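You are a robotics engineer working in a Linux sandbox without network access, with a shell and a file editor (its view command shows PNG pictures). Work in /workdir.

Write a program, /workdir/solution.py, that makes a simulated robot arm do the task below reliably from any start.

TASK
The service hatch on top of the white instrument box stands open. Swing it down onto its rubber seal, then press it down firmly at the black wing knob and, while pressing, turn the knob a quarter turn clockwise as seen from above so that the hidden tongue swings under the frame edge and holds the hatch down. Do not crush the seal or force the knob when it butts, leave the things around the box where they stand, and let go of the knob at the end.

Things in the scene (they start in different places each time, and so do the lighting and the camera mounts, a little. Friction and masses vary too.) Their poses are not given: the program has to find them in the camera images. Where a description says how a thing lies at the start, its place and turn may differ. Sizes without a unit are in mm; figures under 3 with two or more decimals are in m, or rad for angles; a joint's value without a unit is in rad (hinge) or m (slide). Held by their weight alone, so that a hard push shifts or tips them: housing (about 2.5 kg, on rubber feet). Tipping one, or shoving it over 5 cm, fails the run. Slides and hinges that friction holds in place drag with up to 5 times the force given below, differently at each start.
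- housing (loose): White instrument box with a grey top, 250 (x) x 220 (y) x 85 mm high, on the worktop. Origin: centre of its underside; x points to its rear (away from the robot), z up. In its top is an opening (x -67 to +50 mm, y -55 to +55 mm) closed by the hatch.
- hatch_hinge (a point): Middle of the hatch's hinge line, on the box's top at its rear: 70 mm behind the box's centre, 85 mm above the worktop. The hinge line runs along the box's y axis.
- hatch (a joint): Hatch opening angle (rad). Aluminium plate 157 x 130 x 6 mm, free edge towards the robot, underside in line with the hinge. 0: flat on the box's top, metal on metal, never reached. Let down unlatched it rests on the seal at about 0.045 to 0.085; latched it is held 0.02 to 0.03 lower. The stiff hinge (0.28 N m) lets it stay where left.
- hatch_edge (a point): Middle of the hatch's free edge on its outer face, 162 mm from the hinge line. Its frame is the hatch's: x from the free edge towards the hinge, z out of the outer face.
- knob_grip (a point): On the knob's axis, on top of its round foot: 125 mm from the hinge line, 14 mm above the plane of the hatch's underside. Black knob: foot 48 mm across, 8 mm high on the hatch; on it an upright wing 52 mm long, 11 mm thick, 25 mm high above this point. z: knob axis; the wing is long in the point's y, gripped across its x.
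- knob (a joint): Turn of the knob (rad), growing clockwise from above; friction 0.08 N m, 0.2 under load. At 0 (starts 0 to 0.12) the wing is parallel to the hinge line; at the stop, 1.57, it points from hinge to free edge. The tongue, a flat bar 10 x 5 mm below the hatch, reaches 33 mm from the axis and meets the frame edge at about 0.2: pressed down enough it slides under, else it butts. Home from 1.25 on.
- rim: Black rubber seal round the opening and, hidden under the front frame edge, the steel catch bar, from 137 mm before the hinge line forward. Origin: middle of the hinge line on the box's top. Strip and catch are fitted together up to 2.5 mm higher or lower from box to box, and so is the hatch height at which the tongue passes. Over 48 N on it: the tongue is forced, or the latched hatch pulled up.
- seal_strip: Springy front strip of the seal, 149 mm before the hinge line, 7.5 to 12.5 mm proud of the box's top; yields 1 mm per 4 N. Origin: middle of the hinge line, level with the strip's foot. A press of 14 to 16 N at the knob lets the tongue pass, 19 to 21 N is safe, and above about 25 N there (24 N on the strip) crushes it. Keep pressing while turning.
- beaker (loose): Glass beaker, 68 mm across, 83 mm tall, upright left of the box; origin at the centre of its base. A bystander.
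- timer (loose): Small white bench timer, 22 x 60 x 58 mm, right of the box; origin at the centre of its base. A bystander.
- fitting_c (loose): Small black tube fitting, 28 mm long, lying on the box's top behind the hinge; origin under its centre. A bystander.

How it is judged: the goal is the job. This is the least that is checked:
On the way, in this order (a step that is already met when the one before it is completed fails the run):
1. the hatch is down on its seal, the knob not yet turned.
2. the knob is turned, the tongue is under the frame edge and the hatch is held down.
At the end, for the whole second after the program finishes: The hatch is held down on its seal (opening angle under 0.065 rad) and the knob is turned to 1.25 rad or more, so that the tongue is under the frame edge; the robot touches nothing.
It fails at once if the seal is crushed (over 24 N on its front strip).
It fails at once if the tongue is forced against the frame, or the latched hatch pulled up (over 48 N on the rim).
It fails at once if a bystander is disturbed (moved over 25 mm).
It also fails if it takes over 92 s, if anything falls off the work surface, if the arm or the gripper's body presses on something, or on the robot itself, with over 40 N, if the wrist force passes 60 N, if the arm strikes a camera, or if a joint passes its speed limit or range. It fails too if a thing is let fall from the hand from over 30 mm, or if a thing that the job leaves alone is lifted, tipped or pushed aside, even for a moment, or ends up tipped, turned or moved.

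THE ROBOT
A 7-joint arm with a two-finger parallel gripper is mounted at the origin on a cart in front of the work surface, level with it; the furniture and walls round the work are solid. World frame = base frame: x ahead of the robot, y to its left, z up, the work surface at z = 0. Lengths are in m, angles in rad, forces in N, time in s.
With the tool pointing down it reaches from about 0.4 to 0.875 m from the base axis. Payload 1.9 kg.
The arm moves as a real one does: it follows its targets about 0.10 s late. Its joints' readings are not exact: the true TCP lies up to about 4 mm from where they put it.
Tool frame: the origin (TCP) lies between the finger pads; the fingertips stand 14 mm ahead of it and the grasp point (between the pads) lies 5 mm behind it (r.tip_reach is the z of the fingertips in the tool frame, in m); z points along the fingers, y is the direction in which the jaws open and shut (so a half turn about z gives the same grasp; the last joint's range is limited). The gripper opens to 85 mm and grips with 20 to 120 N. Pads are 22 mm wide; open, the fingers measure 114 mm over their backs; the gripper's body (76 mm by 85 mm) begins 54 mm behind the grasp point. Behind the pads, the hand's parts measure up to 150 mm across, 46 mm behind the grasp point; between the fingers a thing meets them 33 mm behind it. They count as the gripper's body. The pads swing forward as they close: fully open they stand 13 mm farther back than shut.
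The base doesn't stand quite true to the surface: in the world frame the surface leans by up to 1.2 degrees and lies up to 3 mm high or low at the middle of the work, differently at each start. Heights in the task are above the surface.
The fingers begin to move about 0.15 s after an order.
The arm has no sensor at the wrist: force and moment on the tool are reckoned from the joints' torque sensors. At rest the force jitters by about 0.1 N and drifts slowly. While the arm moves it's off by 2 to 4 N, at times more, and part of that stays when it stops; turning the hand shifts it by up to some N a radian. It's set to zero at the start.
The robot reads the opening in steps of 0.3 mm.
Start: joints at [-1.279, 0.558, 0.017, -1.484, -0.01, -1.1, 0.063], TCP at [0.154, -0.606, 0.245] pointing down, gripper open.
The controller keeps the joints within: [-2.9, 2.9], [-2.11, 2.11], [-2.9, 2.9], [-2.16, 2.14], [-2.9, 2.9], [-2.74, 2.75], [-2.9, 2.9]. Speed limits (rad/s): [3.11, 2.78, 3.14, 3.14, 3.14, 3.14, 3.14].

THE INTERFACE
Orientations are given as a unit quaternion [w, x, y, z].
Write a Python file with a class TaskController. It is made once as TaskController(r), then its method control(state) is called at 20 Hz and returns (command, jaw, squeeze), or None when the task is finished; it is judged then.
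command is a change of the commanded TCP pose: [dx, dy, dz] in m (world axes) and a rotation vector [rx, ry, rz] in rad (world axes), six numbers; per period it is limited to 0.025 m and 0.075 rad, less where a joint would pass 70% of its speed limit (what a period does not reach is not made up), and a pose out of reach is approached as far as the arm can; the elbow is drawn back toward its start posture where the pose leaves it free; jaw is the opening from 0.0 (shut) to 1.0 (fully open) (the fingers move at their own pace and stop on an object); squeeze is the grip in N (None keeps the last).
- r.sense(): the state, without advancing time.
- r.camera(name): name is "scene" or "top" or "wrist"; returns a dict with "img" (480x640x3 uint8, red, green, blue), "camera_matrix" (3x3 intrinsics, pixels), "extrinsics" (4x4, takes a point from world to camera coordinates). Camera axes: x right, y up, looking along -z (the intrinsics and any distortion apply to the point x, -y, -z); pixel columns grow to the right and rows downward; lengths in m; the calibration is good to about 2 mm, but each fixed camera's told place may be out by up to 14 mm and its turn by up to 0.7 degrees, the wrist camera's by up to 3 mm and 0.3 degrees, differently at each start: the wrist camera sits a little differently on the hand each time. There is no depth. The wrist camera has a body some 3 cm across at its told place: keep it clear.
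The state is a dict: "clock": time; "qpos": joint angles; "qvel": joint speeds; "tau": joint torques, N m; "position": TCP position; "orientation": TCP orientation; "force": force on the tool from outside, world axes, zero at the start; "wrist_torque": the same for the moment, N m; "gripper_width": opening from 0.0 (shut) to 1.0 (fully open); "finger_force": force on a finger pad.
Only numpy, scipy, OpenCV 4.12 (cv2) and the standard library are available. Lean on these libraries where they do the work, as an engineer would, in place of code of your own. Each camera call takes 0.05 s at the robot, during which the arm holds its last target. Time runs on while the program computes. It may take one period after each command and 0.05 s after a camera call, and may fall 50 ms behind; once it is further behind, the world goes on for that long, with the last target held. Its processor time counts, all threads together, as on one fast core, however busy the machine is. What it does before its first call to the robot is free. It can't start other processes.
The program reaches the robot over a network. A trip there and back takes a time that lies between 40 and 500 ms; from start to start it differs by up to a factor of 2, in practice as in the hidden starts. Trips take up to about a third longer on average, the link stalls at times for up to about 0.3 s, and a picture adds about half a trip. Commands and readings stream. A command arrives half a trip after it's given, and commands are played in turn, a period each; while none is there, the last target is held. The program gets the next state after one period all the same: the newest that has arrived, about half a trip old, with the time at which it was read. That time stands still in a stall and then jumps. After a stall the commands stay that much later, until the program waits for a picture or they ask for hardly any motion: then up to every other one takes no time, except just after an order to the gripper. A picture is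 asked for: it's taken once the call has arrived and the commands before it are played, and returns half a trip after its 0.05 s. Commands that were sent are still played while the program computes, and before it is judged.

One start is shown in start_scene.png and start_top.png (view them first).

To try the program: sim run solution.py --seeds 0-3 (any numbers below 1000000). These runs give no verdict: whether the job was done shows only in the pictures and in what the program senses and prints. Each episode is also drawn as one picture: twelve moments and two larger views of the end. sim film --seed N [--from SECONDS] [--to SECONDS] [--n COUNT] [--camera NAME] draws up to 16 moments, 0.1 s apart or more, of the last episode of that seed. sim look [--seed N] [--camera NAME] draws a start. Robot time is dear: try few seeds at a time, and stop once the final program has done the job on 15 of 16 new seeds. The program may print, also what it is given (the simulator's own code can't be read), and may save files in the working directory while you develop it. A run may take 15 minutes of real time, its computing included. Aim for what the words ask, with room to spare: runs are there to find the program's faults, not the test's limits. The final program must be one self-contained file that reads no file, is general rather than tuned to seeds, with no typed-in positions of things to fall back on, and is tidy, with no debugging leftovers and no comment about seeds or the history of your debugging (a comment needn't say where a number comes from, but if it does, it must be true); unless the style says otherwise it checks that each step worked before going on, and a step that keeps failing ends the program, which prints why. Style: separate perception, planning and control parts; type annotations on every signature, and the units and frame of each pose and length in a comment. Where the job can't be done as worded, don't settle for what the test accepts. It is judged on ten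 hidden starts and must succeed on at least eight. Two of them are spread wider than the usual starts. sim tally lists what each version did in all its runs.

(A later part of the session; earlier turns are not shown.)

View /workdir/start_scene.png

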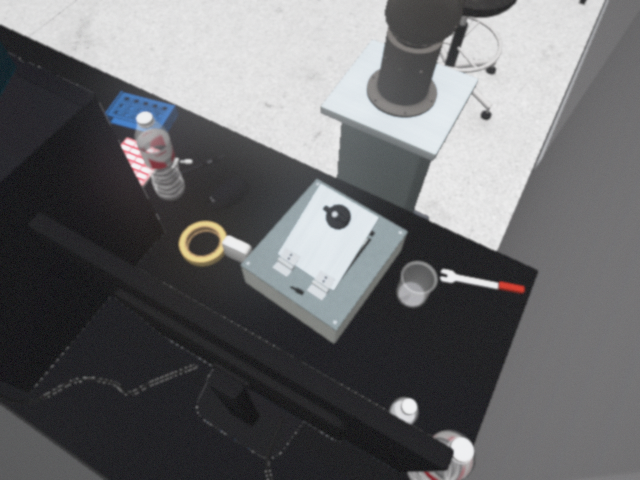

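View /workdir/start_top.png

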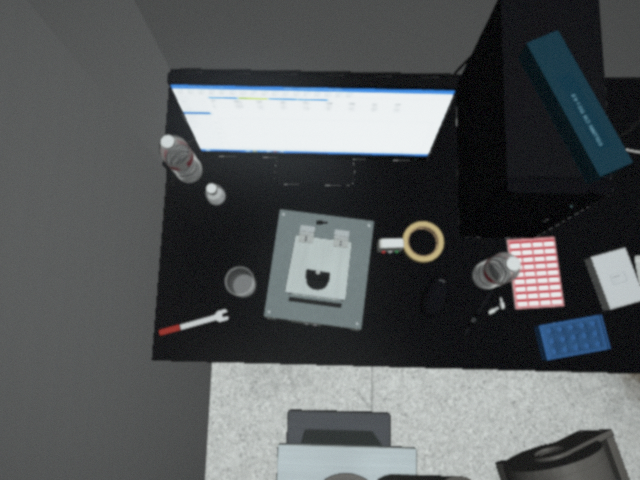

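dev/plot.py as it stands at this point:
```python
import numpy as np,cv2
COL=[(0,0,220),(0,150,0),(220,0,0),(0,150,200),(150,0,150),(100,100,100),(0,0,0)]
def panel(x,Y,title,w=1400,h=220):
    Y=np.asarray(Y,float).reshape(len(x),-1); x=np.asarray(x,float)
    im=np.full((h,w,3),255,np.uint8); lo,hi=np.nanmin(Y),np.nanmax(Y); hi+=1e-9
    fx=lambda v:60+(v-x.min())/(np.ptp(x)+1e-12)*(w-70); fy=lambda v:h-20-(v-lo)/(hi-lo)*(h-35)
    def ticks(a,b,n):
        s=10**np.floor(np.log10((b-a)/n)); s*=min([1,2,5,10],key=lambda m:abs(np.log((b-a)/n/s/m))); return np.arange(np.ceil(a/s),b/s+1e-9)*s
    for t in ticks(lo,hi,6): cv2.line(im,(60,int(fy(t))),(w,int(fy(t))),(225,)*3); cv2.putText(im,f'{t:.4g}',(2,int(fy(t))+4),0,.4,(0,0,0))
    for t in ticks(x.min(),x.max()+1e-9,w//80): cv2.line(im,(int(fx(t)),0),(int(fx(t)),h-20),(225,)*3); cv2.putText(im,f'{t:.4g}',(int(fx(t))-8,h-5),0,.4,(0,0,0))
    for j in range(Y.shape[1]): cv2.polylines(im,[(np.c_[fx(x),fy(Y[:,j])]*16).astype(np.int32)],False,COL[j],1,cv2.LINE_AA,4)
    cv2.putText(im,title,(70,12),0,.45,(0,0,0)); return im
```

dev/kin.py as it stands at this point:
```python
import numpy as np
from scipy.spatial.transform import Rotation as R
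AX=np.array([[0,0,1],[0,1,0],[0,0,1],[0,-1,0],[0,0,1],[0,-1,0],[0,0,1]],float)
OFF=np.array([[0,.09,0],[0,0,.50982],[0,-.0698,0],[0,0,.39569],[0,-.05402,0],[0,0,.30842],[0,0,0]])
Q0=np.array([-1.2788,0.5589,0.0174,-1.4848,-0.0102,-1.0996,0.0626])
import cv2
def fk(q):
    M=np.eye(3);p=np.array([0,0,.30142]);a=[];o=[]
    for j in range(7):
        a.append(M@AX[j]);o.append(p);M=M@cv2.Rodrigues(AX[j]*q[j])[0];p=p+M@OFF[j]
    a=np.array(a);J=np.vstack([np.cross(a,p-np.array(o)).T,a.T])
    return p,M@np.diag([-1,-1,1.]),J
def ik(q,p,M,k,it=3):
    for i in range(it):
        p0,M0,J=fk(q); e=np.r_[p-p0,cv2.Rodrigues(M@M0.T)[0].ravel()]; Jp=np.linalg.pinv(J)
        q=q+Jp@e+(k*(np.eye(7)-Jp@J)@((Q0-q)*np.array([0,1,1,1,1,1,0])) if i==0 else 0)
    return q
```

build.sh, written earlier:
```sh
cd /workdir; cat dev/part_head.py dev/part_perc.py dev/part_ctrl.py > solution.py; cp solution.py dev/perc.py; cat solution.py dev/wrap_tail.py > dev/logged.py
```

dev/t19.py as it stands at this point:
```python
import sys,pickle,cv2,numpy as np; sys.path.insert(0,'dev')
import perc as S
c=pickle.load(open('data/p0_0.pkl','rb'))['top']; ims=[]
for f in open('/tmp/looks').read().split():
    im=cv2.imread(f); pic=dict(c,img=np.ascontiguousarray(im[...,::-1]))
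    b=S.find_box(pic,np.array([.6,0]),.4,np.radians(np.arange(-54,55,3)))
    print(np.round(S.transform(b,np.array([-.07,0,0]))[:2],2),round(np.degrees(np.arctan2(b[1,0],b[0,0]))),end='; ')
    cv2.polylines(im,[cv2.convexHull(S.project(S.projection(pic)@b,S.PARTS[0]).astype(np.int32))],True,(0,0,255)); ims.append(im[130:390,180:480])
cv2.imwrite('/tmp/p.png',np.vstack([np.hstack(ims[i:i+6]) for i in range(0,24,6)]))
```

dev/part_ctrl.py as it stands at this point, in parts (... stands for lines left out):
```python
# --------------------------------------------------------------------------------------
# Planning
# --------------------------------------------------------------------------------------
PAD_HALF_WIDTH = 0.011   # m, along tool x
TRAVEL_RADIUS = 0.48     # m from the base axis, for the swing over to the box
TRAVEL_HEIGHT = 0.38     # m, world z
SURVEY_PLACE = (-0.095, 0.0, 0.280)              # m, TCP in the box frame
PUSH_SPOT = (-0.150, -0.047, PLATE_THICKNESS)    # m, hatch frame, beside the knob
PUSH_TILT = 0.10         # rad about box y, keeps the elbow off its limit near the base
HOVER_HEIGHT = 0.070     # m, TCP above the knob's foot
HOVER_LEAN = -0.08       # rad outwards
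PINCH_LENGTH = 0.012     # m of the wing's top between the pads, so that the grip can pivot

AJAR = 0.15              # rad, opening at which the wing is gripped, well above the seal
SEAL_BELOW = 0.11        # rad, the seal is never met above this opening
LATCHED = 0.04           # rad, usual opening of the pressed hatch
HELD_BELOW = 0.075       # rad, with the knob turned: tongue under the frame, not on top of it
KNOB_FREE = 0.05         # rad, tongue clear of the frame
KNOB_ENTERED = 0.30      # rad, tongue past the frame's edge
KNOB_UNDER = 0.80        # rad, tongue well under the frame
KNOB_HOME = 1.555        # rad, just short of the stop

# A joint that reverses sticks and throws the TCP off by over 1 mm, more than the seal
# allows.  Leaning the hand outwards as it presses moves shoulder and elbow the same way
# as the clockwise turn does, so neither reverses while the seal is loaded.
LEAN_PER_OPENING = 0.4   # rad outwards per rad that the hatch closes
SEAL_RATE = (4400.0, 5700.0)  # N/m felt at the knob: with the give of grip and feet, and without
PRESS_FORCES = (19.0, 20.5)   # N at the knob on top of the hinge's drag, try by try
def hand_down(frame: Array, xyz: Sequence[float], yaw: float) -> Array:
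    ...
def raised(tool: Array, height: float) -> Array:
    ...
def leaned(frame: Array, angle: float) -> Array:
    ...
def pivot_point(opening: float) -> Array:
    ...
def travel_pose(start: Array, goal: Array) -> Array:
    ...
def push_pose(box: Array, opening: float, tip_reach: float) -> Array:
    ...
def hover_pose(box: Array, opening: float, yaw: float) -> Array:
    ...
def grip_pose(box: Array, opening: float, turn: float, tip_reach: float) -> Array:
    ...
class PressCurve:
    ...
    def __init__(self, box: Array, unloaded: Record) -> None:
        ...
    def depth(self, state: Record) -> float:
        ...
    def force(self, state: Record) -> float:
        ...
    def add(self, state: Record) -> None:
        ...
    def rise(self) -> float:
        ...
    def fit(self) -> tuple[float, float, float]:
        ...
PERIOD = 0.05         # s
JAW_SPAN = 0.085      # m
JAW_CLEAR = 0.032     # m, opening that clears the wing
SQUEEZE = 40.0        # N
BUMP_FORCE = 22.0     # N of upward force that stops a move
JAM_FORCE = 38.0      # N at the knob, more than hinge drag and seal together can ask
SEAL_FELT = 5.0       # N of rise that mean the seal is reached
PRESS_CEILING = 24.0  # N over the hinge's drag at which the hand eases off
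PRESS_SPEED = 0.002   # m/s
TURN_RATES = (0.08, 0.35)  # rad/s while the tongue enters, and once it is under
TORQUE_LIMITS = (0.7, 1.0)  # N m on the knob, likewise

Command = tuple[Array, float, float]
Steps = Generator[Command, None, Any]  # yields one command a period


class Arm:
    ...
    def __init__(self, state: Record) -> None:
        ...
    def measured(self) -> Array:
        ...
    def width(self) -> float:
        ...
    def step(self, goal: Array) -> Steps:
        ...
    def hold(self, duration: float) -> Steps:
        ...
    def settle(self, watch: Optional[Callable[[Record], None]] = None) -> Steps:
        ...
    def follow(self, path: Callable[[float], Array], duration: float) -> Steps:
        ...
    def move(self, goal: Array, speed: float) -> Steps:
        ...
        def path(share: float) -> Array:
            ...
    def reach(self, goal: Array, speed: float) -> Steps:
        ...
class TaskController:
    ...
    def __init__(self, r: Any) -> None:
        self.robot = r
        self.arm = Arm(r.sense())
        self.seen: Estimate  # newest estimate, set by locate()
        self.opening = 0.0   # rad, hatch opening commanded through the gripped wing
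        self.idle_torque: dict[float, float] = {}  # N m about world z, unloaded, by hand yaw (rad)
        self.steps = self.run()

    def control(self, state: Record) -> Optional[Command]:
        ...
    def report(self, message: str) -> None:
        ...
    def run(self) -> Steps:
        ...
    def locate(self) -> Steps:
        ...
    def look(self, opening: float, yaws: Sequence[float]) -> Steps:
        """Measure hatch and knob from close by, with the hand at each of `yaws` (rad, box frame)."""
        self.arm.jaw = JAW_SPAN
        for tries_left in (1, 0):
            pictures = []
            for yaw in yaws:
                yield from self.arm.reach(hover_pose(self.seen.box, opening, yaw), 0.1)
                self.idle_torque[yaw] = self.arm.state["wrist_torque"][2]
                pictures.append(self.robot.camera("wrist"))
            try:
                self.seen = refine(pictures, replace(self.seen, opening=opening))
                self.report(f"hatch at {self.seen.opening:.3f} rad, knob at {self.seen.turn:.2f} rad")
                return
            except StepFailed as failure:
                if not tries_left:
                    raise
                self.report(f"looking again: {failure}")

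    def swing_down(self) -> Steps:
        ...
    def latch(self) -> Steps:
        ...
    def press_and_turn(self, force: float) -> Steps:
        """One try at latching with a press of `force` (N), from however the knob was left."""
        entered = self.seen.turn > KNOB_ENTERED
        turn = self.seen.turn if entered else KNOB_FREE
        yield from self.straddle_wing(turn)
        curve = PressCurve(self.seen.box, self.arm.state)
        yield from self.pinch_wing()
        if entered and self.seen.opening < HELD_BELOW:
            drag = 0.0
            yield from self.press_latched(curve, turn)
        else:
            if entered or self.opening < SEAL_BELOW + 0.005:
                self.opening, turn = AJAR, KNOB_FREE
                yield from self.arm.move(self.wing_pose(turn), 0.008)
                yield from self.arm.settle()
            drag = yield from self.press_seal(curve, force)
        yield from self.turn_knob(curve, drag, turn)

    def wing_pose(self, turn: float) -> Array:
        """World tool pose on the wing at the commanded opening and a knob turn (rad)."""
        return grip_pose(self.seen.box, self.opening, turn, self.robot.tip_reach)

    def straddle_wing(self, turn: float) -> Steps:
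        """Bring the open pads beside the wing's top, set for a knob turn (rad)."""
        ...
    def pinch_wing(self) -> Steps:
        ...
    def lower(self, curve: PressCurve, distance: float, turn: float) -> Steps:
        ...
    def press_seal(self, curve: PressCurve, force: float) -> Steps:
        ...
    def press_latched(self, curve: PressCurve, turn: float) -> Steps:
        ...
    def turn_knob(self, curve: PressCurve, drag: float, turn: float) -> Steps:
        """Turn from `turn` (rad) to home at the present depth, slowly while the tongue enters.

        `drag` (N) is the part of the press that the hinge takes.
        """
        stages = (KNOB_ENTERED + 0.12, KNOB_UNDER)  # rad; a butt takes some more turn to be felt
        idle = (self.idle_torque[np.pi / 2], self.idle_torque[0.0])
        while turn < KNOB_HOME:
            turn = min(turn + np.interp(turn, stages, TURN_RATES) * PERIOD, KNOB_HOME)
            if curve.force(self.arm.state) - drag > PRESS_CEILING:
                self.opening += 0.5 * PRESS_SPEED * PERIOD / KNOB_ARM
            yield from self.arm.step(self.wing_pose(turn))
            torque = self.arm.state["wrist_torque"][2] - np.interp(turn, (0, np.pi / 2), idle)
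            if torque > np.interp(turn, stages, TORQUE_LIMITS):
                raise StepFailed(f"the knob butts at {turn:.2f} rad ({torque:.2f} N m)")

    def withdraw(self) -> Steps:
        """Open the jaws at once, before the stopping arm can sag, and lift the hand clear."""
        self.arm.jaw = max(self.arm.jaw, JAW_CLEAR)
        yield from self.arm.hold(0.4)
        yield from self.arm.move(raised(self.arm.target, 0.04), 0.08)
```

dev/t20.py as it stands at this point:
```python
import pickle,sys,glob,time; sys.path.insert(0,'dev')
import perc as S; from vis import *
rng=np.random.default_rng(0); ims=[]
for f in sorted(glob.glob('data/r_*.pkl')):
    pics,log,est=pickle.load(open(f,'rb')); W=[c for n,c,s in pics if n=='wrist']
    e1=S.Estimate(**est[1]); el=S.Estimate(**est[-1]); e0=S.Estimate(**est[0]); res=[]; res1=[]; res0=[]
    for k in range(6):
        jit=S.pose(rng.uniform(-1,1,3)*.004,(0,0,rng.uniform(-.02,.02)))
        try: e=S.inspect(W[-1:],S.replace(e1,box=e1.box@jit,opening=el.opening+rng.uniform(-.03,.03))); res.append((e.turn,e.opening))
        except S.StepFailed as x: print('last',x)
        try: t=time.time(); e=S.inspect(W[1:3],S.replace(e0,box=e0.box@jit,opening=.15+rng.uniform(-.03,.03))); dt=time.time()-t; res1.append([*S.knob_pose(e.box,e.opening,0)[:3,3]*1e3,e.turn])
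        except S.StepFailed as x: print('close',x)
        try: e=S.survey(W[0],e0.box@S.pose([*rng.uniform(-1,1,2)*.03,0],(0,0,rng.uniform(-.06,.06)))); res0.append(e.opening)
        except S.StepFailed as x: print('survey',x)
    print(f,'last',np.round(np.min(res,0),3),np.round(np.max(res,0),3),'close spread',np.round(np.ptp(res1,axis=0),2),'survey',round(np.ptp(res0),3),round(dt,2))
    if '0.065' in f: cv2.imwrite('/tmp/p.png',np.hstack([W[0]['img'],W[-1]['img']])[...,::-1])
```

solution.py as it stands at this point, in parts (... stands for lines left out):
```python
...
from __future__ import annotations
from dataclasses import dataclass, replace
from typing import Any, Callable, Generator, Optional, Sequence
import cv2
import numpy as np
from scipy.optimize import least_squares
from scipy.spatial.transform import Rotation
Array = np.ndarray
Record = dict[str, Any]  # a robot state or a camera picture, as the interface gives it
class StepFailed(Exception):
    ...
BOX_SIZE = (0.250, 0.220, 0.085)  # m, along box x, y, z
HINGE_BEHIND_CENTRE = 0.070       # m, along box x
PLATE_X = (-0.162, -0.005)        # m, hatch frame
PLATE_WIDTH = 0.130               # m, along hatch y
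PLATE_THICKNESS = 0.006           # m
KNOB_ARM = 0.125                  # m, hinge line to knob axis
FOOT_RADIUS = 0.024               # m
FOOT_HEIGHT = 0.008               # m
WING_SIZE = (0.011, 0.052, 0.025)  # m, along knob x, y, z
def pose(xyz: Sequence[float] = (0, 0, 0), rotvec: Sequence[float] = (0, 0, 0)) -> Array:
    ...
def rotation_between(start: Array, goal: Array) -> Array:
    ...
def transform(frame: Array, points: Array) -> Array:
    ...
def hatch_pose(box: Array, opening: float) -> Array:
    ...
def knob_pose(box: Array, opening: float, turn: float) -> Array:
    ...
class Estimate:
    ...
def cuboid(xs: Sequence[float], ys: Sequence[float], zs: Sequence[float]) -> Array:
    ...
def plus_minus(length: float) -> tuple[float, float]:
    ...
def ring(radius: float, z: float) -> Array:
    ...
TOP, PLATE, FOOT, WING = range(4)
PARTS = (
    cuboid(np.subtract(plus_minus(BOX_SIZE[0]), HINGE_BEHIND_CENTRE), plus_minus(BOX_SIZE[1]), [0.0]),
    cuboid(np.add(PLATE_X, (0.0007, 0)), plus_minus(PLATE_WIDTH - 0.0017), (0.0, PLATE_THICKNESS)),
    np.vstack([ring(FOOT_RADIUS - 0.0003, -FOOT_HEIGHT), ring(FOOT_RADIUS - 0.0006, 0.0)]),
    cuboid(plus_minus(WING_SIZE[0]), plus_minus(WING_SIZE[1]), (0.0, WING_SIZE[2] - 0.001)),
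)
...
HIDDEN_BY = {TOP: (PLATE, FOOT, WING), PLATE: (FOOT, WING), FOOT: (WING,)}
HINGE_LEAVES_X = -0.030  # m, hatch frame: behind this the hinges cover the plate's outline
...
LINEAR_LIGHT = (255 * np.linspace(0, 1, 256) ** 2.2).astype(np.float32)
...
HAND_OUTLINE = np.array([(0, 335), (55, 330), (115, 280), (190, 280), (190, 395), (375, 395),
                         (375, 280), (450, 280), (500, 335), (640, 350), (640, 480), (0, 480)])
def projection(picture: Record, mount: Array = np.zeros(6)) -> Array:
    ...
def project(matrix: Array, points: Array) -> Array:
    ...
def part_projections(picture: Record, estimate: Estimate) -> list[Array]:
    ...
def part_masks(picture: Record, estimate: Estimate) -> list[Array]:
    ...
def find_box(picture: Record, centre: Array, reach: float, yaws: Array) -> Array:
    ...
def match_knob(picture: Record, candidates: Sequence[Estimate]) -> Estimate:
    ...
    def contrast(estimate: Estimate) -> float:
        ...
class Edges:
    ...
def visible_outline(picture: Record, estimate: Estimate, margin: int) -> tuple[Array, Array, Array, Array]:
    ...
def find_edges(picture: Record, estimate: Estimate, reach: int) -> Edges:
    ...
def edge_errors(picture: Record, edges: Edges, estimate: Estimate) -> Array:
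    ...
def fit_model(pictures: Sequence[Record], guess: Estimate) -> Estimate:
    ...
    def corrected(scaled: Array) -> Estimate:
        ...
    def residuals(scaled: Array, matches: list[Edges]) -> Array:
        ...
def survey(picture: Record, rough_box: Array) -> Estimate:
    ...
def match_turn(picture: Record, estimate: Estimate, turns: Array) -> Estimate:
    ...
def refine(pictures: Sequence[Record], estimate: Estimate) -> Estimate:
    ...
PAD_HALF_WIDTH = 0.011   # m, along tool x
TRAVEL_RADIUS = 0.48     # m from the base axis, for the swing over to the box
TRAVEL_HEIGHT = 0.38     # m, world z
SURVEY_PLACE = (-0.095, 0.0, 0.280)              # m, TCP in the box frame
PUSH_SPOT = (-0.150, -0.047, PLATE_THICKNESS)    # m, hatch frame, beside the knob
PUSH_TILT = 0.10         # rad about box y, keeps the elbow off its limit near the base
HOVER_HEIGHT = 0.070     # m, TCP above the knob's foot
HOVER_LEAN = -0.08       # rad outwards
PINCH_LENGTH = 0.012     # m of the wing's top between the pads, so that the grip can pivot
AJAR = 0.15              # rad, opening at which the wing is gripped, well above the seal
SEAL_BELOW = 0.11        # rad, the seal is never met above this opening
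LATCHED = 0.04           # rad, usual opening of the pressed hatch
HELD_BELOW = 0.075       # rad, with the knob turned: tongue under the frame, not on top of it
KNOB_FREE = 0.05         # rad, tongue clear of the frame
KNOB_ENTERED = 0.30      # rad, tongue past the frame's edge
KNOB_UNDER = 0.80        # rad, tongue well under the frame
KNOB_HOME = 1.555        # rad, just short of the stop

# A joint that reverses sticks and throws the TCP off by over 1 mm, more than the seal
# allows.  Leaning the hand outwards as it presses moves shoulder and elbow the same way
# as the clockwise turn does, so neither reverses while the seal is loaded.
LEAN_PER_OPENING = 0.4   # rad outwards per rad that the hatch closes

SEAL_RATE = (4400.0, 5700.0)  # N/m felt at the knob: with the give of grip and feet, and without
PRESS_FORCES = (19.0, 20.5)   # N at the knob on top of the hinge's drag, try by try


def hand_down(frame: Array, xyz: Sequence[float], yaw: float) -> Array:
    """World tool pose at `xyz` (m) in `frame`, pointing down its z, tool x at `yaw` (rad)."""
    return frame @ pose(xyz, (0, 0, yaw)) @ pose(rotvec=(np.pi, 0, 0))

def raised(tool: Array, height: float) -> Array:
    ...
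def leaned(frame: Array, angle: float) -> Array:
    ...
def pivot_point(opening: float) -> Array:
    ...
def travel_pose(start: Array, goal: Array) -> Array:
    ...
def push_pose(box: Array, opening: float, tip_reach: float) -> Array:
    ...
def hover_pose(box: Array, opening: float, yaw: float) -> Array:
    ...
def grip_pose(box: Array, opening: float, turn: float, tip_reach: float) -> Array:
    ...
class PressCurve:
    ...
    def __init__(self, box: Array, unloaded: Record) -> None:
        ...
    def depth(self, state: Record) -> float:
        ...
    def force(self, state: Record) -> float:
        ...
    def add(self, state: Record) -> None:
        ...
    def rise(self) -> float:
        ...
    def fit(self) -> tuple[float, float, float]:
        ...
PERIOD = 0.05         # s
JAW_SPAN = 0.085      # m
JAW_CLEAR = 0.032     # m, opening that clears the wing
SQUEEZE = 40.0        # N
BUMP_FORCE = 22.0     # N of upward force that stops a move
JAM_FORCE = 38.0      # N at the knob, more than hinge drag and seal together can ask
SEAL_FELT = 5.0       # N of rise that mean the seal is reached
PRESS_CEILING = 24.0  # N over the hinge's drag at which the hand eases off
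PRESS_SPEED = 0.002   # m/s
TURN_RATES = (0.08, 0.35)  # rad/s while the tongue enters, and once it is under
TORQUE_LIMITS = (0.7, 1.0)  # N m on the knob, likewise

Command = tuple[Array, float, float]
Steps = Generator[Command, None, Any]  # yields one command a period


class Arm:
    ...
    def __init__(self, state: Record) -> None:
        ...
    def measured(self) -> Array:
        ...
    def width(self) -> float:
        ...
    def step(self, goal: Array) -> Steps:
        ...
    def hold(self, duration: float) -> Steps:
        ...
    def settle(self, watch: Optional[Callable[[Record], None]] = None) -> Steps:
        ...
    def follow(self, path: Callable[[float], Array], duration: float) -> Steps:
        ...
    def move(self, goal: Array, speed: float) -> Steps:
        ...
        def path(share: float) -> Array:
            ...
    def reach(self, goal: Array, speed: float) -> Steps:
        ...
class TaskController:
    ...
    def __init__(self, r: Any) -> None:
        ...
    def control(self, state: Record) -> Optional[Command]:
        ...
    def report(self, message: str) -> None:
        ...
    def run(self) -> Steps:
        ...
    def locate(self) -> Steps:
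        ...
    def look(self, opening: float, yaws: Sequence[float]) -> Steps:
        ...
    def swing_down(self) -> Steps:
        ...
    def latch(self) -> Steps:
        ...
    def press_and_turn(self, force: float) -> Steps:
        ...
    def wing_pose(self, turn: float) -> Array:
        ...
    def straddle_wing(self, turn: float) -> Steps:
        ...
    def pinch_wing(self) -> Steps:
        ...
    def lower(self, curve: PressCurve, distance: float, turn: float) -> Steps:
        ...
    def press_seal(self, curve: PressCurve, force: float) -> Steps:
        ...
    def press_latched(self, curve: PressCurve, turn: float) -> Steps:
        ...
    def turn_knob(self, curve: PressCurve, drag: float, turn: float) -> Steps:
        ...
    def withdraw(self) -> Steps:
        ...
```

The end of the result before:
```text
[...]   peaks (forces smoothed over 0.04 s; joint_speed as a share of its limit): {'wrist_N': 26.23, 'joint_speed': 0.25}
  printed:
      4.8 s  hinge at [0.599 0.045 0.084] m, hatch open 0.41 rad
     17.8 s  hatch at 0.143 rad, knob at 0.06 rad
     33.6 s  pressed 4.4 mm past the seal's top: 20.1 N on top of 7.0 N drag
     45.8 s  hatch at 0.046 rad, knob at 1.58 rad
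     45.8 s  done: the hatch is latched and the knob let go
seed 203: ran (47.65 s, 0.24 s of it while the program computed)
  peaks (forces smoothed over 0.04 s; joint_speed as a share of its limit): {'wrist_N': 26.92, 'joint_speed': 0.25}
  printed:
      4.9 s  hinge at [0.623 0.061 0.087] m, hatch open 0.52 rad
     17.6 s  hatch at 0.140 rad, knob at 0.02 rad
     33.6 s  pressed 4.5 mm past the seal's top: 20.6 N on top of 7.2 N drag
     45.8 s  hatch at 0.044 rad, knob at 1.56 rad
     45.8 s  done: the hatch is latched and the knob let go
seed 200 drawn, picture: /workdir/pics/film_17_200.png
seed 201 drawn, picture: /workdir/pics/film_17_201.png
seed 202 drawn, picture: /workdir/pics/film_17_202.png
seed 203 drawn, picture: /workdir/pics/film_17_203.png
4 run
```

```bash
cd /workdir; python3 - <<'E'
s=open('dev/part_ctrl.py').read()
a="PRESS_FORCES = (19.0, 20.5)   # N at the knob on top of the hinge's drag, try by try"
assert a in s
s=s.replace(a,"# N at the knob on top of the hinge's drag, try by try; the joints slip on by 1 to 2 N more.\nPRESS_FORCES = (18.0, 19.5)")
open('dev/part_ctrl.py','w').write(s)
E
sh dev/build.sh; sim run solution.py --seeds 300-303; sim run solution.py --seeds 304-307
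```

```text
seed 300: ran (50.51 s, 0.17 s of it while the program computed)
  peaks (forces smoothed over 0.04 s; joint_speed as a share of its limit): {'wrist_N': 28.9, 'joint_speed': 0.25}
  printed:
      5.0 s  hinge at [0.638 0.082 0.087] m, hatch open 0.53 rad
     17.7 s  hatch at 0.155 rad, knob at 0.00 rad
     36.2 s  pressed 4.4 mm past the seal's top: 19.1 N on top of 8.6 N drag
     48.5 s  hatch at 0.016 rad, knob at 1.56 rad
     48.5 s  done: the hatch is latched and the knob let go
seed 301: ran (50.95 s, 0.16 s of it while the program computed)
  peaks (forces smoothed over 0.04 s; joint_speed as a share of its limit): {'wrist_N': 24.95, 'joint_speed': 0.25}
  printed:
      5.4 s  hinge at [0.608 0.11  0.083] m, hatch open 0.69 rad
     19.3 s  hatch at 0.143 rad, knob at 0.04 rad
     37.1 s  pressed 4.2 mm past the seal's top: 19.4 N on top of 4.3 N drag
     49.1 s  hatch at 0.019 rad, knob at 1.54 rad
     49.1 s  done: the hatch is latched and the knob let go
seed 302: ran (45.26 s, 0.14 s of it while the program computed)
  peaks (forces smoothed over 0.04 s; joint_speed as a share of its limit): {'wrist_N': 24.13, 'joint_speed': 0.25}
  printed:
      5.5 s  hinge at [0.648 0.157 0.088] m, hatch open 0.46 rad
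     16.9 s  hatch at 0.155 rad, knob at 0.06 rad
     31.4 s  pressed 3.8 mm past the seal's top: 17.4 N on top of 7.9 N drag
     43.4 s  hatch at 0.050 rad, knob at 1.56 rad
     43.4 s  done: the hatch is latched and the knob let go
seed 303: ran (46.08 s, 0.15 s of it while the program computed)
  peaks (forces smoothed over 0.04 s; joint_speed as a share of its limit): {'wrist_N': 24.63, 'joint_speed': 0.25}
  printed:
      5.2 s  hinge at [0.548 0.082 0.086] m, hatch open 0.46 rad
     17.4 s  hatch at 0.159 rad, knob at 0.02 rad
     32.3 s  pressed 3.8 mm past the seal's top: 18.2 N on top of 7.6 N drag
     44.3 s  hatch at 0.053 rad, knob at 1.58 rad
     44.3 s  done: the hatch is latched and the knob let go
seed 300 drawn, picture: /workdir/pics/film_21_300.png
seed 301 drawn, picture: /workdir/pics/film_21_301.png
seed 302 drawn, picture: /workdir/pics/film_21_302.png
seed 303 drawn, picture: /workdir/pics/film_21_303.png
4 run
seed 304: ran (48.34 s, 0.12 s of it while the program computed)
  peaks (forces smoothed over 0.04 s; joint_speed as a share of its limit): {'wrist_N': 24.1, 'joint_speed': 0.25}
  printed:
      4.8 s  hinge at [0.611 0.064 0.086] m, hatch open 0.43 rad
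     17.7 s  hatch at 0.145 rad, knob at 0.08 rad
     34.6 s  pressed 4.2 mm past the seal's top: 19.3 N on top of 3.7 N drag
     46.8 s  hatch at 0.022 rad, knob at 1.56 rad
     46.8 s  done: the hatch is latched and the knob let go
seed 305: ran (48.98 s, 0.23 s of it while the program computed)
  peaks (forces smoothed over 0.04 s; joint_speed as a share of its limit): {'wrist_N': 26.28, 'joint_speed': 0.25}
  printed:
      5.3 s  hinge at [0.671 0.129 0.085] m, hatch open 0.50 rad
     17.5 s  hatch at 0.154 rad, knob at 0.06 rad
     35.1 s  pressed 4.0 mm past the seal's top: 18.7 N on top of 8.6 N drag
     47.2 s  hatch at 0.027 rad, knob at 1.54 rad
     47.2 s  done: the hatch is latched and the knob let go
seed 306: ran (47.13 s, 0.15 s of it while the program computed)
  peaks (forces smoothed over 0.04 s; joint_speed as a share of its limit): {'wrist_N': 22.39, 'joint_speed': 0.25}
  printed:
      5.4 s  hinge at [0.63  0.061 0.089] m, hatch open 0.48 rad
     17.9 s  hatch at 0.148 rad, knob at 0.04 rad
     33.4 s  pressed 3.9 mm past the seal's top: 17.1 N on top of 4.7 N drag
     45.3 s  hatch at 0.023 rad, knob at 1.56 rad
     45.3 s  done: the hatch is latched and the knob let go
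seed 307: ran (45.68 s, 0.17 s of it while the program computed)
  peaks (forces smoothed over 0.04 s; joint_speed as a share of its limit): {'wrist_N': 20.96, 'joint_speed': 0.26}
  printed:
      4.9 s  hinge at [0.576 0.054 0.086] m, hatch open 0.54 rad
     17.4 s  hatch at 0.151 rad, knob at 0.08 rad
     32.4 s  pressed 3.8 mm past the seal's top: 17.6 N on top of 4.3 N drag
     44.0 s  hatch at 0.047 rad, knob at 1.56 rad
     44.0 s  done: the hatch is latched and the knob let go
seed 304 drawn, picture: /workdir/pics/film_25_304.png
seed 305 drawn, picture: /workdir/pics/film_25_305.png
seed 306 drawn, picture: /workdir/pics/film_25_306.png
seed 307 drawn, picture: /workdir/pics/film_25_307.png
4 run
```

```bash
cd /workdir; sim run solution.py --seeds 308-311; sim run solution.py --seeds 312-315
```

View /workdir/pics/film_21_300.png

```text
seed 308: ran (47.17 s, 0.16 s of it while the program computed)
  peaks (forces smoothed over 0.04 s; joint_speed as a share of its limit): {'wrist_N': 21.9, 'joint_speed': 0.25}
  printed:
      5.3 s  hinge at [0.643 0.14  0.087] m, hatch open 0.41 rad
     18.6 s  hatch at 0.158 rad, knob at 0.10 rad
     33.3 s  pressed 3.8 mm past the seal's top: 17.6 N on top of 3.0 N drag
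     45.3 s  hatch at 0.047 rad, knob at 1.56 rad
     45.3 s  done: the hatch is latched and the knob let go
seed 309: ran (49.83 s, 0.16 s of it while the program computed)
  peaks (forces smoothed over 0.04 s; joint_speed as a share of its limit): {'wrist_N': 26.18, 'joint_speed': 0.25}
  printed:
      5.2 s  hinge at [0.646 0.193 0.087] m, hatch open 0.65 rad
     18.9 s  hatch at 0.159 rad, knob at 0.02 rad
     35.6 s  pressed 3.9 mm past the seal's top: 18.1 N on top of 8.4 N drag
     47.8 s  hatch at 0.022 rad, knob at 1.56 rad
     47.8 s  done: the hatch is latched and the knob let go
seed 310: ran (82.98 s, 0.39 s of it while the program computed)
  peaks (forces smoothed over 0.04 s; joint_speed as a share of its limit): {'wrist_N': 27.02, 'joint_speed': 0.25}
  printed:
      5.0 s  hinge at [0.652 0.077 0.084] m, hatch open 0.68 rad
     17.8 s  hatch at 0.154 rad, knob at 0.00 rad
     35.0 s  pressed 4.1 mm past the seal's top: 19.1 N on top of 7.3 N drag
     37.9 s  letting go: the knob butts at 0.28 rad (0.74 N m)
     46.4 s  hatch at 0.037 rad, knob at 0.28 rad
     67.3 s  pressed 4.6 mm past the seal's top: 20.0 N on top of 7.9 N drag
     71.3 s  letting go: the knob butts at 0.37 rad (0.71 N m)
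     79.7 s  hatch at 0.033 rad, knob at 0.38 rad
     79.7 s  giving up: the hatch could not be latched
seed 311: ran (64.66 s, 0.23 s of it while the program computed)
  peaks (forces smoothed over 0.04 s; joint_speed as a share of its limit): {'wrist_N': 26.75, 'joint_speed': 0.25}
  printed:
      5.3 s  hinge at [0.627 0.174 0.085] m, hatch open 0.66 rad
     18.9 s  hatch at 0.136 rad, knob at 0.10 rad
     35.9 s  pressed 3.6 mm past the seal's top: 19.0 N on top of 6.9 N drag
     40.1 s  letting go: the knob butts at 0.39 rad (0.71 N m)
     48.7 s  hatch at 0.025 rad, knob at 0.38 rad
     63.0 s  hatch at 0.023 rad, knob at 1.56 rad
     63.0 s  done: the hatch is latched and the knob let go
seed 308 drawn, picture: /workdir/pics/film_29_308.png
seed 309 drawn, picture: /workdir/pics/film_29_309.png
seed 310 drawn, picture: /workdir/pics/film_29_310.png
seed 311 drawn, picture: /workdir/pics/film_29_311.png
4 run
seed 312: ran (47.5 s, 0.17 s of it while the program computed)
  peaks (forces smoothed over 0.04 s; joint_speed as a share of its limit): {'wrist_N': 23.84, 'joint_speed': 0.25}
  printed:
      5.3 s  hinge at [0.597 0.059 0.087] m, hatch open 0.45 rad
     17.8 s  hatch at 0.158 rad, knob at 0.02 rad
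     33.5 s  pressed 3.9 mm past the seal's top: 17.2 N on top of 5.9 N drag
     45.6 s  hatch at 0.046 rad, knob at 1.54 rad
     45.6 s  done: the hatch is latched and the knob let go
seed 313: ran (78.03 s, 0.33 s of it while the program computed)
  peaks (forces smoothed over 0.04 s; joint_speed as a share of its limit): {'wrist_N': 25.63, 'joint_speed': 0.25}
  printed:
      5.2 s  hinge at [0.664 0.098 0.087] m, hatch open 0.46 rad
     17.7 s  hatch at 0.171 rad, knob at 0.04 rad
     35.3 s  pressed 4.3 mm past the seal's top: 18.7 N on top of 8.5 N drag
     36.1 s  letting go: the knob butts at 0.11 rad (0.70 N m)
     45.2 s  hatch at 0.061 rad, knob at 0.08 rad
     64.2 s  pressed 3.6 mm past the seal's top: 20.5 N on top of 4.6 N drag
     65.8 s  letting go: the knob butts at 0.17 rad (0.70 N m)
     74.8 s  hatch at 0.059 rad, knob at 0.16 rad
     74.8 s  giving up: the hatch could not be latched
seed 314: ran (48.28 s, 0.1 s of it while the program computed)
  peaks (forces smoothed over 0.04 s; joint_speed as a share of its limit): {'wrist_N': 25.77, 'joint_speed': 0.25}
  printed:
      5.2 s  hinge at [0.67  0.04  0.088] m, hatch open 0.54 rad
     17.0 s  hatch at 0.164 rad, knob at 0.10 rad
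     34.5 s  pressed 3.9 mm past the seal's top: 18.9 N on top of 6.7 N drag
     46.5 s  hatch at 0.037 rad, knob at 1.56 rad
     46.5 s  done: the hatch is latched and the knob let go
seed 315: ran (48.71 s, 0.19 s of it while the program computed)
  peaks (forces smoothed over 0.04 s; joint_speed as a share of its limit): {'wrist_N': 22.27, 'joint_speed': 0.25}
  printed:
      5.2 s  hinge at [0.657 0.074 0.087] m, hatch open 0.66 rad
     17.2 s  hatch at 0.156 rad, knob at 0.08 rad
     34.9 s  pressed 4.3 mm past the seal's top: 19.0 N on top of 1.1 N drag
     46.9 s  hatch at 0.032 rad, knob at 1.56 rad
     46.9 s  done: the hatch is latched and the knob let go
seed 312 drawn, picture: /workdir/pics/film_33_312.png
seed 313 drawn, picture: /workdir/pics/film_33_313.png
seed 314 drawn, picture: /workdir/pics/film_33_314.png
seed 315 drawn, picture: /workdir/pics/film_33_315.png
4 run
```

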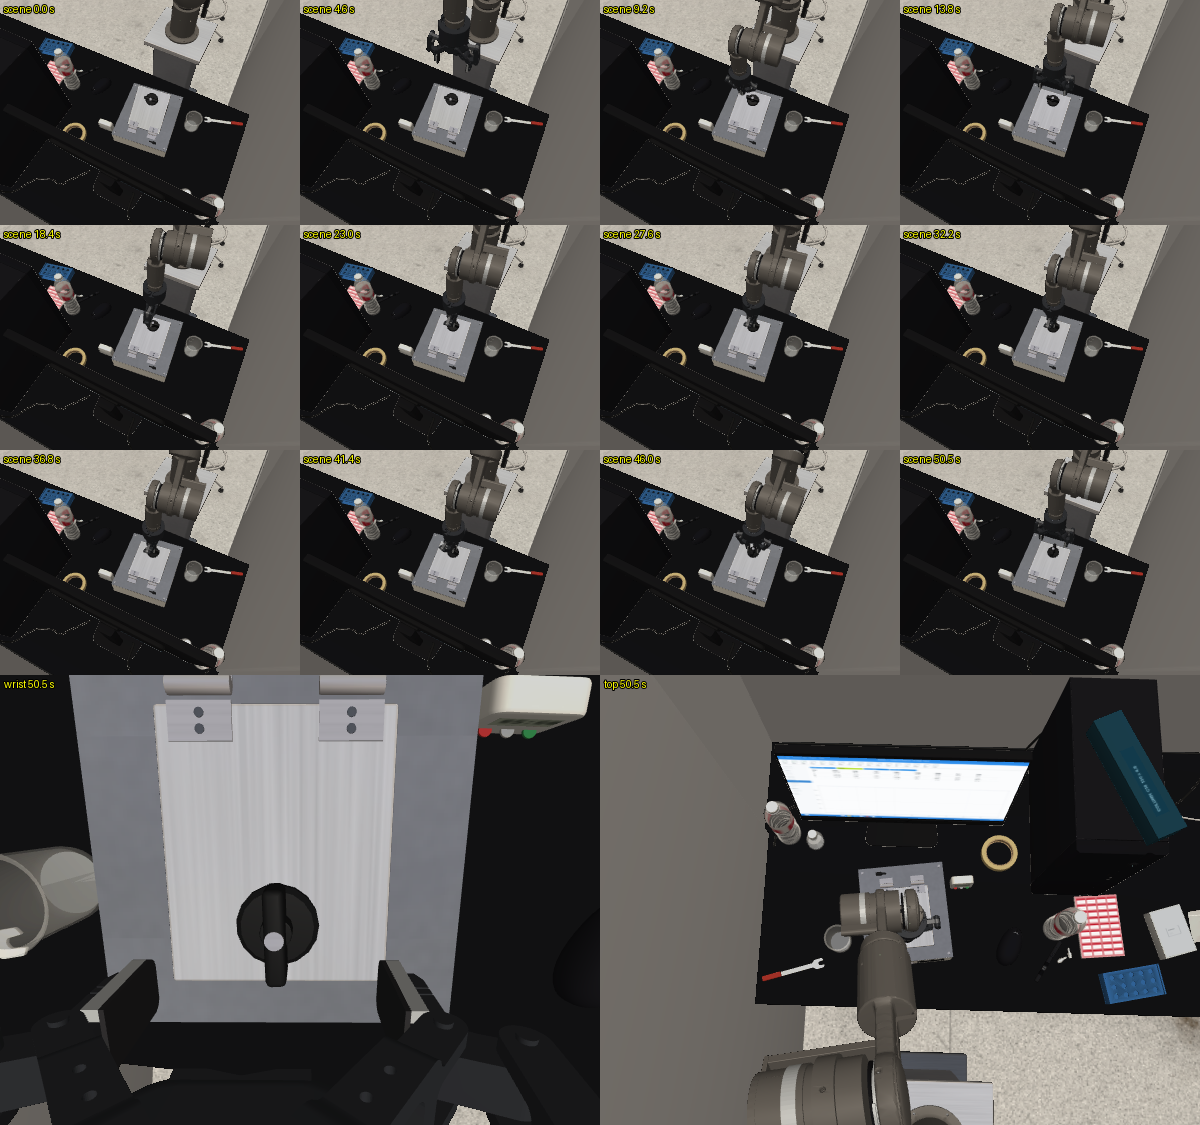

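```bash
cd /workdir; sed 's/TORQUE_LIMITS = (0.7, 1.0)/TORQUE_LIMITS = (1.05, 1.3)/; s/PRESS_FORCES = (18.0, 19.5)/PRESS_FORCES = (18.0,)/' dev/logged.py > dev/test_tq.py; sim run dev/test_tq.py --seeds 310,313 | tee /tmp/o
cat > dev/t21.py <<'E'
import pickle,sys; sys.path.insert(0,'dev')
from plot import *; import perc as S; from kin import *
cols=[]
for f in sys.argv[1:]:
    pics,log,est=pickle.load(open(f,'rb')); e=S.Estimate(**est[1])
    g=lambda n:np.array([l[0][n] for l in log]); t=g('clock'); tag=np.array([l[2] for l in log])
    i0=np.argmax(tag=='look'); ig=np.argmax(tag=='press')-40; m=slice(i0,np.argmax(tag=='end')+25)
    T=g('wrist_torque')-g('wrist_torque')[ig]; F=g('force')-g('force')[ig]; ax=R.from_quat(g('orientation'),scalar_first=True).as_matrix()
    yaw=np.pi/2-np.arctan2(ax[:,:,0]@e.box[:3,1],ax[:,:,0]@e.box[:3,0]); ax=-ax[:,:,2]; w=1900//(len(sys.argv)-1)
    Ta=(g('wrist_torque')*ax).sum(1)
    cols.append(np.vstack([panel(t[m],yaw[m],'turn '+f,w,140),panel(t[m],np.c_[T[:,2],Ta-Ta[ig]][m],'Tz, T about tool axis',w,260),panel(t[m],(g('tau')[:,6]-g('tau')[ig,6])[m],'tau7',w,260),panel(t[m],F[m],'F',w,200),panel(t[m],T[m,:2],'Txy',w,140)]))
cv2.imwrite('/tmp/p.png',np.hstack(cols))
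E
python3 dev/t21.py $(grep -o 'data/r_.*pkl' /tmp/o) data/r_0.4497_0.077.pkl
```

View /tmp/p.png

```text
seed 310: ran (47.15 s, 0.23 s of it while the program computed)
  peaks (forces smoothed over 0.04 s; joint_speed as a share of its limit): {'wrist_N': 24.01, 'joint_speed': 0.25}
  printed:
      5.0 s  hinge at [0.652 0.077 0.084] m, hatch open 0.68 rad
     17.4 s  hatch at 0.157 rad, knob at 0.00 rad
     33.6 s  pressed 3.9 mm past the seal's top: 18.1 N on top of 7.0 N drag
     45.5 s  hatch at 0.031 rad, knob at 1.54 rad
     45.5 s  done: the hatch is latched and the knob let go
    /workdir/data/r_0.3293_0.077.pkl
seed 313: ran (49.32 s, 0.2 s of it while the program computed)
  peaks (forces smoothed over 0.04 s; joint_speed as a share of its limit): {'wrist_N': 25.63, 'joint_speed': 0.25}
  printed:
      5.2 s  hinge at [0.664 0.098 0.087] m, hatch open 0.46 rad
     17.7 s  hatch at 0.171 rad, knob at 0.04 rad
     35.3 s  pressed 4.3 mm past the seal's top: 18.7 N on top of 8.5 N drag
     47.3 s  hatch at 0.047 rad, knob at 1.54 rad
     47.3 s  done: the hatch is latched and the knob let go
    /workdir/data/r_0.3154_0.098.pkl
seed 310 drawn, picture: /workdir/pics/film_35_310.png
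seed 313 drawn, picture: /workdir/pics/film_35_313.png
2 run
```

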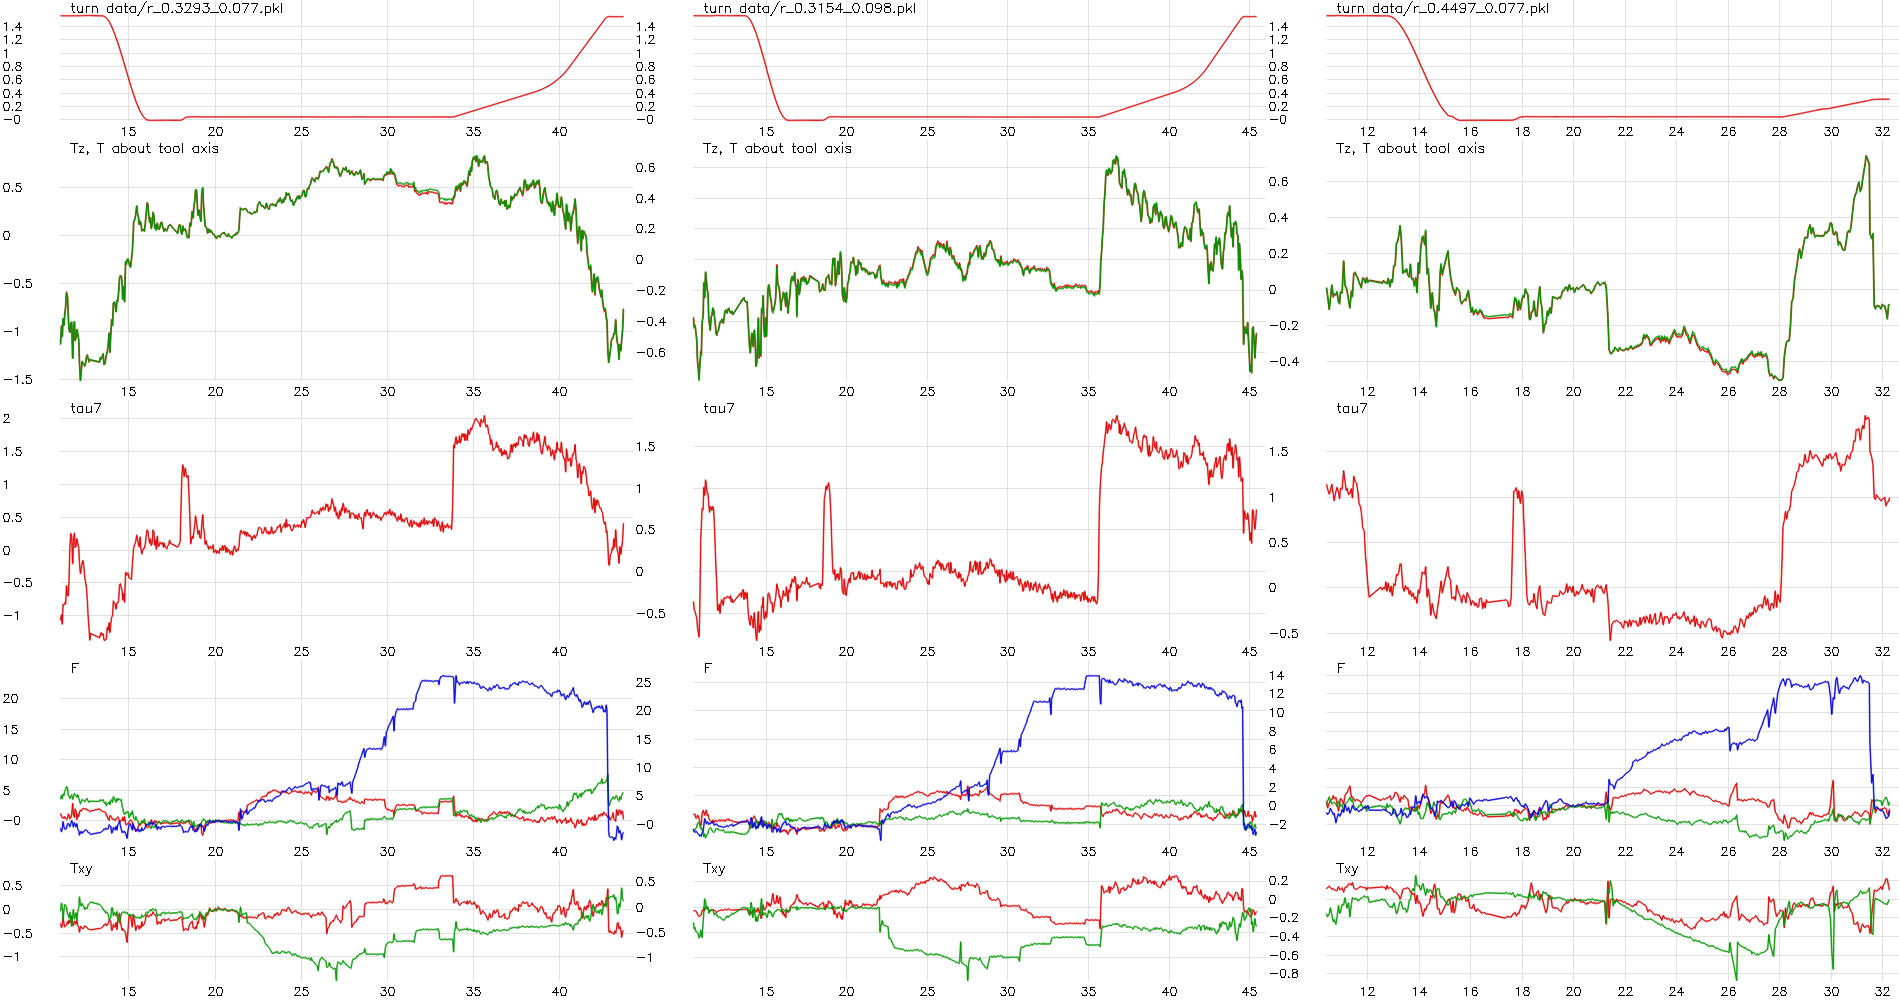

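```bash
cd /workdir; python3 - <<'E'
def sub(s,a,b):
    assert s.count(a)==1,a
    return s.replace(a,b)
s=open('dev/part_ctrl.py').read()
s=sub(s,'''        self.idle_torque: dict[float, float] = {}  # N m about world z, unloaded, by hand yaw (rad)
''','')
s=sub(s,'''                self.idle_torque[yaw] = self.arm.state["wrist_torque"][2]
''','')
s=sub(s,"TORQUE_LIMITS = (0.7, 1.0)  # N m on the knob, likewise","BUTT_TORQUES = (0.6, 1.0)  # N m of rise in the knob's torque that stop the turn, likewise")
s=sub(s,'''KNOB_ENTERED = 0.30      # rad, tongue past the frame's edge''','''KNOB_BUTTS = 0.17        # rad, from here on the tongue may touch the frame's edge
KNOB_ENTERED = 0.45      # rad, tongue surely past that edge''')
s=sub(s,'''

# --------------------------------------------------------------------------------------
# Control''','''

def torque_rise(turns: Sequence[float], torques: Sequence[float]) -> float:
    """How far (N m) the newest torque stands above that of a little turn (rad) earlier.

    The reading's own level says little: it drifts as the hand turns, and the knob's drag varies.
    """
    angles = np.array(turns)
    earlier = (angles > angles[0] + 0.06) & (angles > angles[-1] - 0.25) & (angles < angles[-1] - 0.10)
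    return float(np.mean(torques[-2:]) - np.median(np.array(torques)[earlier])) if earlier.any() else 0.0


# --------------------------------------------------------------------------------------
# Control''')
a=s.index("        stages = (KNOB_ENTERED"); b=s.index("    def withdraw")
s=s[:a]+'''        stages = (KNOB_ENTERED, KNOB_UNDER)
        turns, torques = [], []  # rad commanded; N m about world z
        while turn < KNOB_HOME:
            turn = min(turn + np.interp(turn, stages, TURN_RATES) * PERIOD, KNOB_HOME)
            if curve.force(self.arm.state) - drag > PRESS_CEILING:
                self.opening += 0.5 * PRESS_SPEED * PERIOD / KNOB_ARM
            yield from self.arm.step(self.wing_pose(turn))
            turns.append(turn)
            torques.append(self.arm.state["wrist_torque"][2])
            if torque_rise(turns, torques) > np.interp(turn, stages, BUTT_TORQUES):
                raise StepFailed(f"the knob butts at {turn:.2f} rad")

'''+s[b:]
a=s.index("        entered = self.seen.turn"); b=s.index("    def wing_pose")
s=s[:a]+'''        turn = self.seen.turn if self.seen.turn > KNOB_BUTTS else KNOB_FREE
        yield from self.straddle_wing(turn)
        curve = PressCurve(self.seen.box, self.arm.state)
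        yield from self.pinch_wing()
        if turn > KNOB_ENTERED and self.opening < HELD_BELOW:
            yield from self.press_latched(curve, turn)
            yield from self.turn_knob(curve, 0.0, turn)
            return
        if turn > KNOB_FREE:  # free the tongue before the hatch is moved
            yield from self.arm.move(self.wing_pose(KNOB_FREE), 0.008)
            yield from self.arm.settle()
        if self.opening < SEAL_BELOW + 0.005:  # the press curve must begin above the seal
            self.opening = AJAR
            yield from self.arm.move(self.wing_pose(KNOB_FREE), 0.008)
            yield from self.arm.settle()
        drag = yield from self.press_seal(curve, force)
        yield from self.turn_knob(curve, drag, KNOB_FREE)

'''+s[b:]
open('dev/part_ctrl.py','w').write(s)
E
sh dev/build.sh
cat > dev/t22.py <<'E'
import pickle,sys,glob; sys.path.insert(0,'dev')
import perc as S,numpy as np,itertools
for f in sorted(glob.glob('data/r_*.pkl')):
    pics,log,est=pickle.load(open(f,'rb')); B=est[1]['box'][:3,:3]
    for k,grp in itertools.groupby(log,key=lambda l:l[2]):
        if k!='turn': continue
        grp=list(grp); a=[np.pi/2-np.arctan2(T[:3,0]@B[:,1],T[:3,0]@B[:,0]) for _,T,_ in grp]; q=[l[0]['wrist_torque'][2] for l in grp]
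        r=np.array([S.torque_rise(a[:i],q[:i]) for i in range(1,len(a)+1)]); a=np.array(a)
        print(f,f'{a[0]:.2f}->{a[-1]:.2f} slow max {r[a<.5].max(initial=0):.2f} fast max {r[a>=.5].max(initial=0):.2f} last {r[-1]:.2f}')
E
python3 dev/t22.py
```

```text
data/r_0.2957_0.105.pkl 0.05->1.55 slow max 0.06 fast max 0.04 last 0.01
data/r_0.3154_0.098.pkl 0.05->1.55 slow max 0.00 fast max 0.24 last -0.00
data/r_0.3293_0.077.pkl 0.05->1.55 slow max 0.26 fast max 0.14 last -0.13
data/r_0.3384_0.136.pkl 0.05->0.31 slow max 0.40 fast max 0.00 last 0.40
data/r_0.3805_0.193.pkl 0.05->1.55 slow max 0.23 fast max 0.17 last -0.10
data/r_0.3921_0.065.pkl 0.05->1.55 slow max 0.06 fast max 0.09 last 0.02
data/r_0.3921_0.065.pkl 0.06->1.56 slow max 0.07 fast max 0.09 last 0.01
data/r_0.3989_0.136.pkl 0.05->0.92 slow max 0.15 fast max 0.08 last 0.08
data/r_0.3989_0.136.pkl 0.86->1.55 slow max 0.00 fast max 0.68 last -0.00
data/r_0.4002_0.193.pkl 0.05->1.55 slow max 0.15 fast max 0.12 last -0.06
data/r_0.4497_0.077.pkl 0.05->0.31 slow max 0.27 fast max 0.00 last 0.26
data/r_0.4497_0.077.pkl 0.05->1.56 slow max 0.40 fast max 0.20 last -0.11
data/r_0.4557_0.135.pkl 0.05->1.55 slow max 0.09 fast max 0.07 last -0.06
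```

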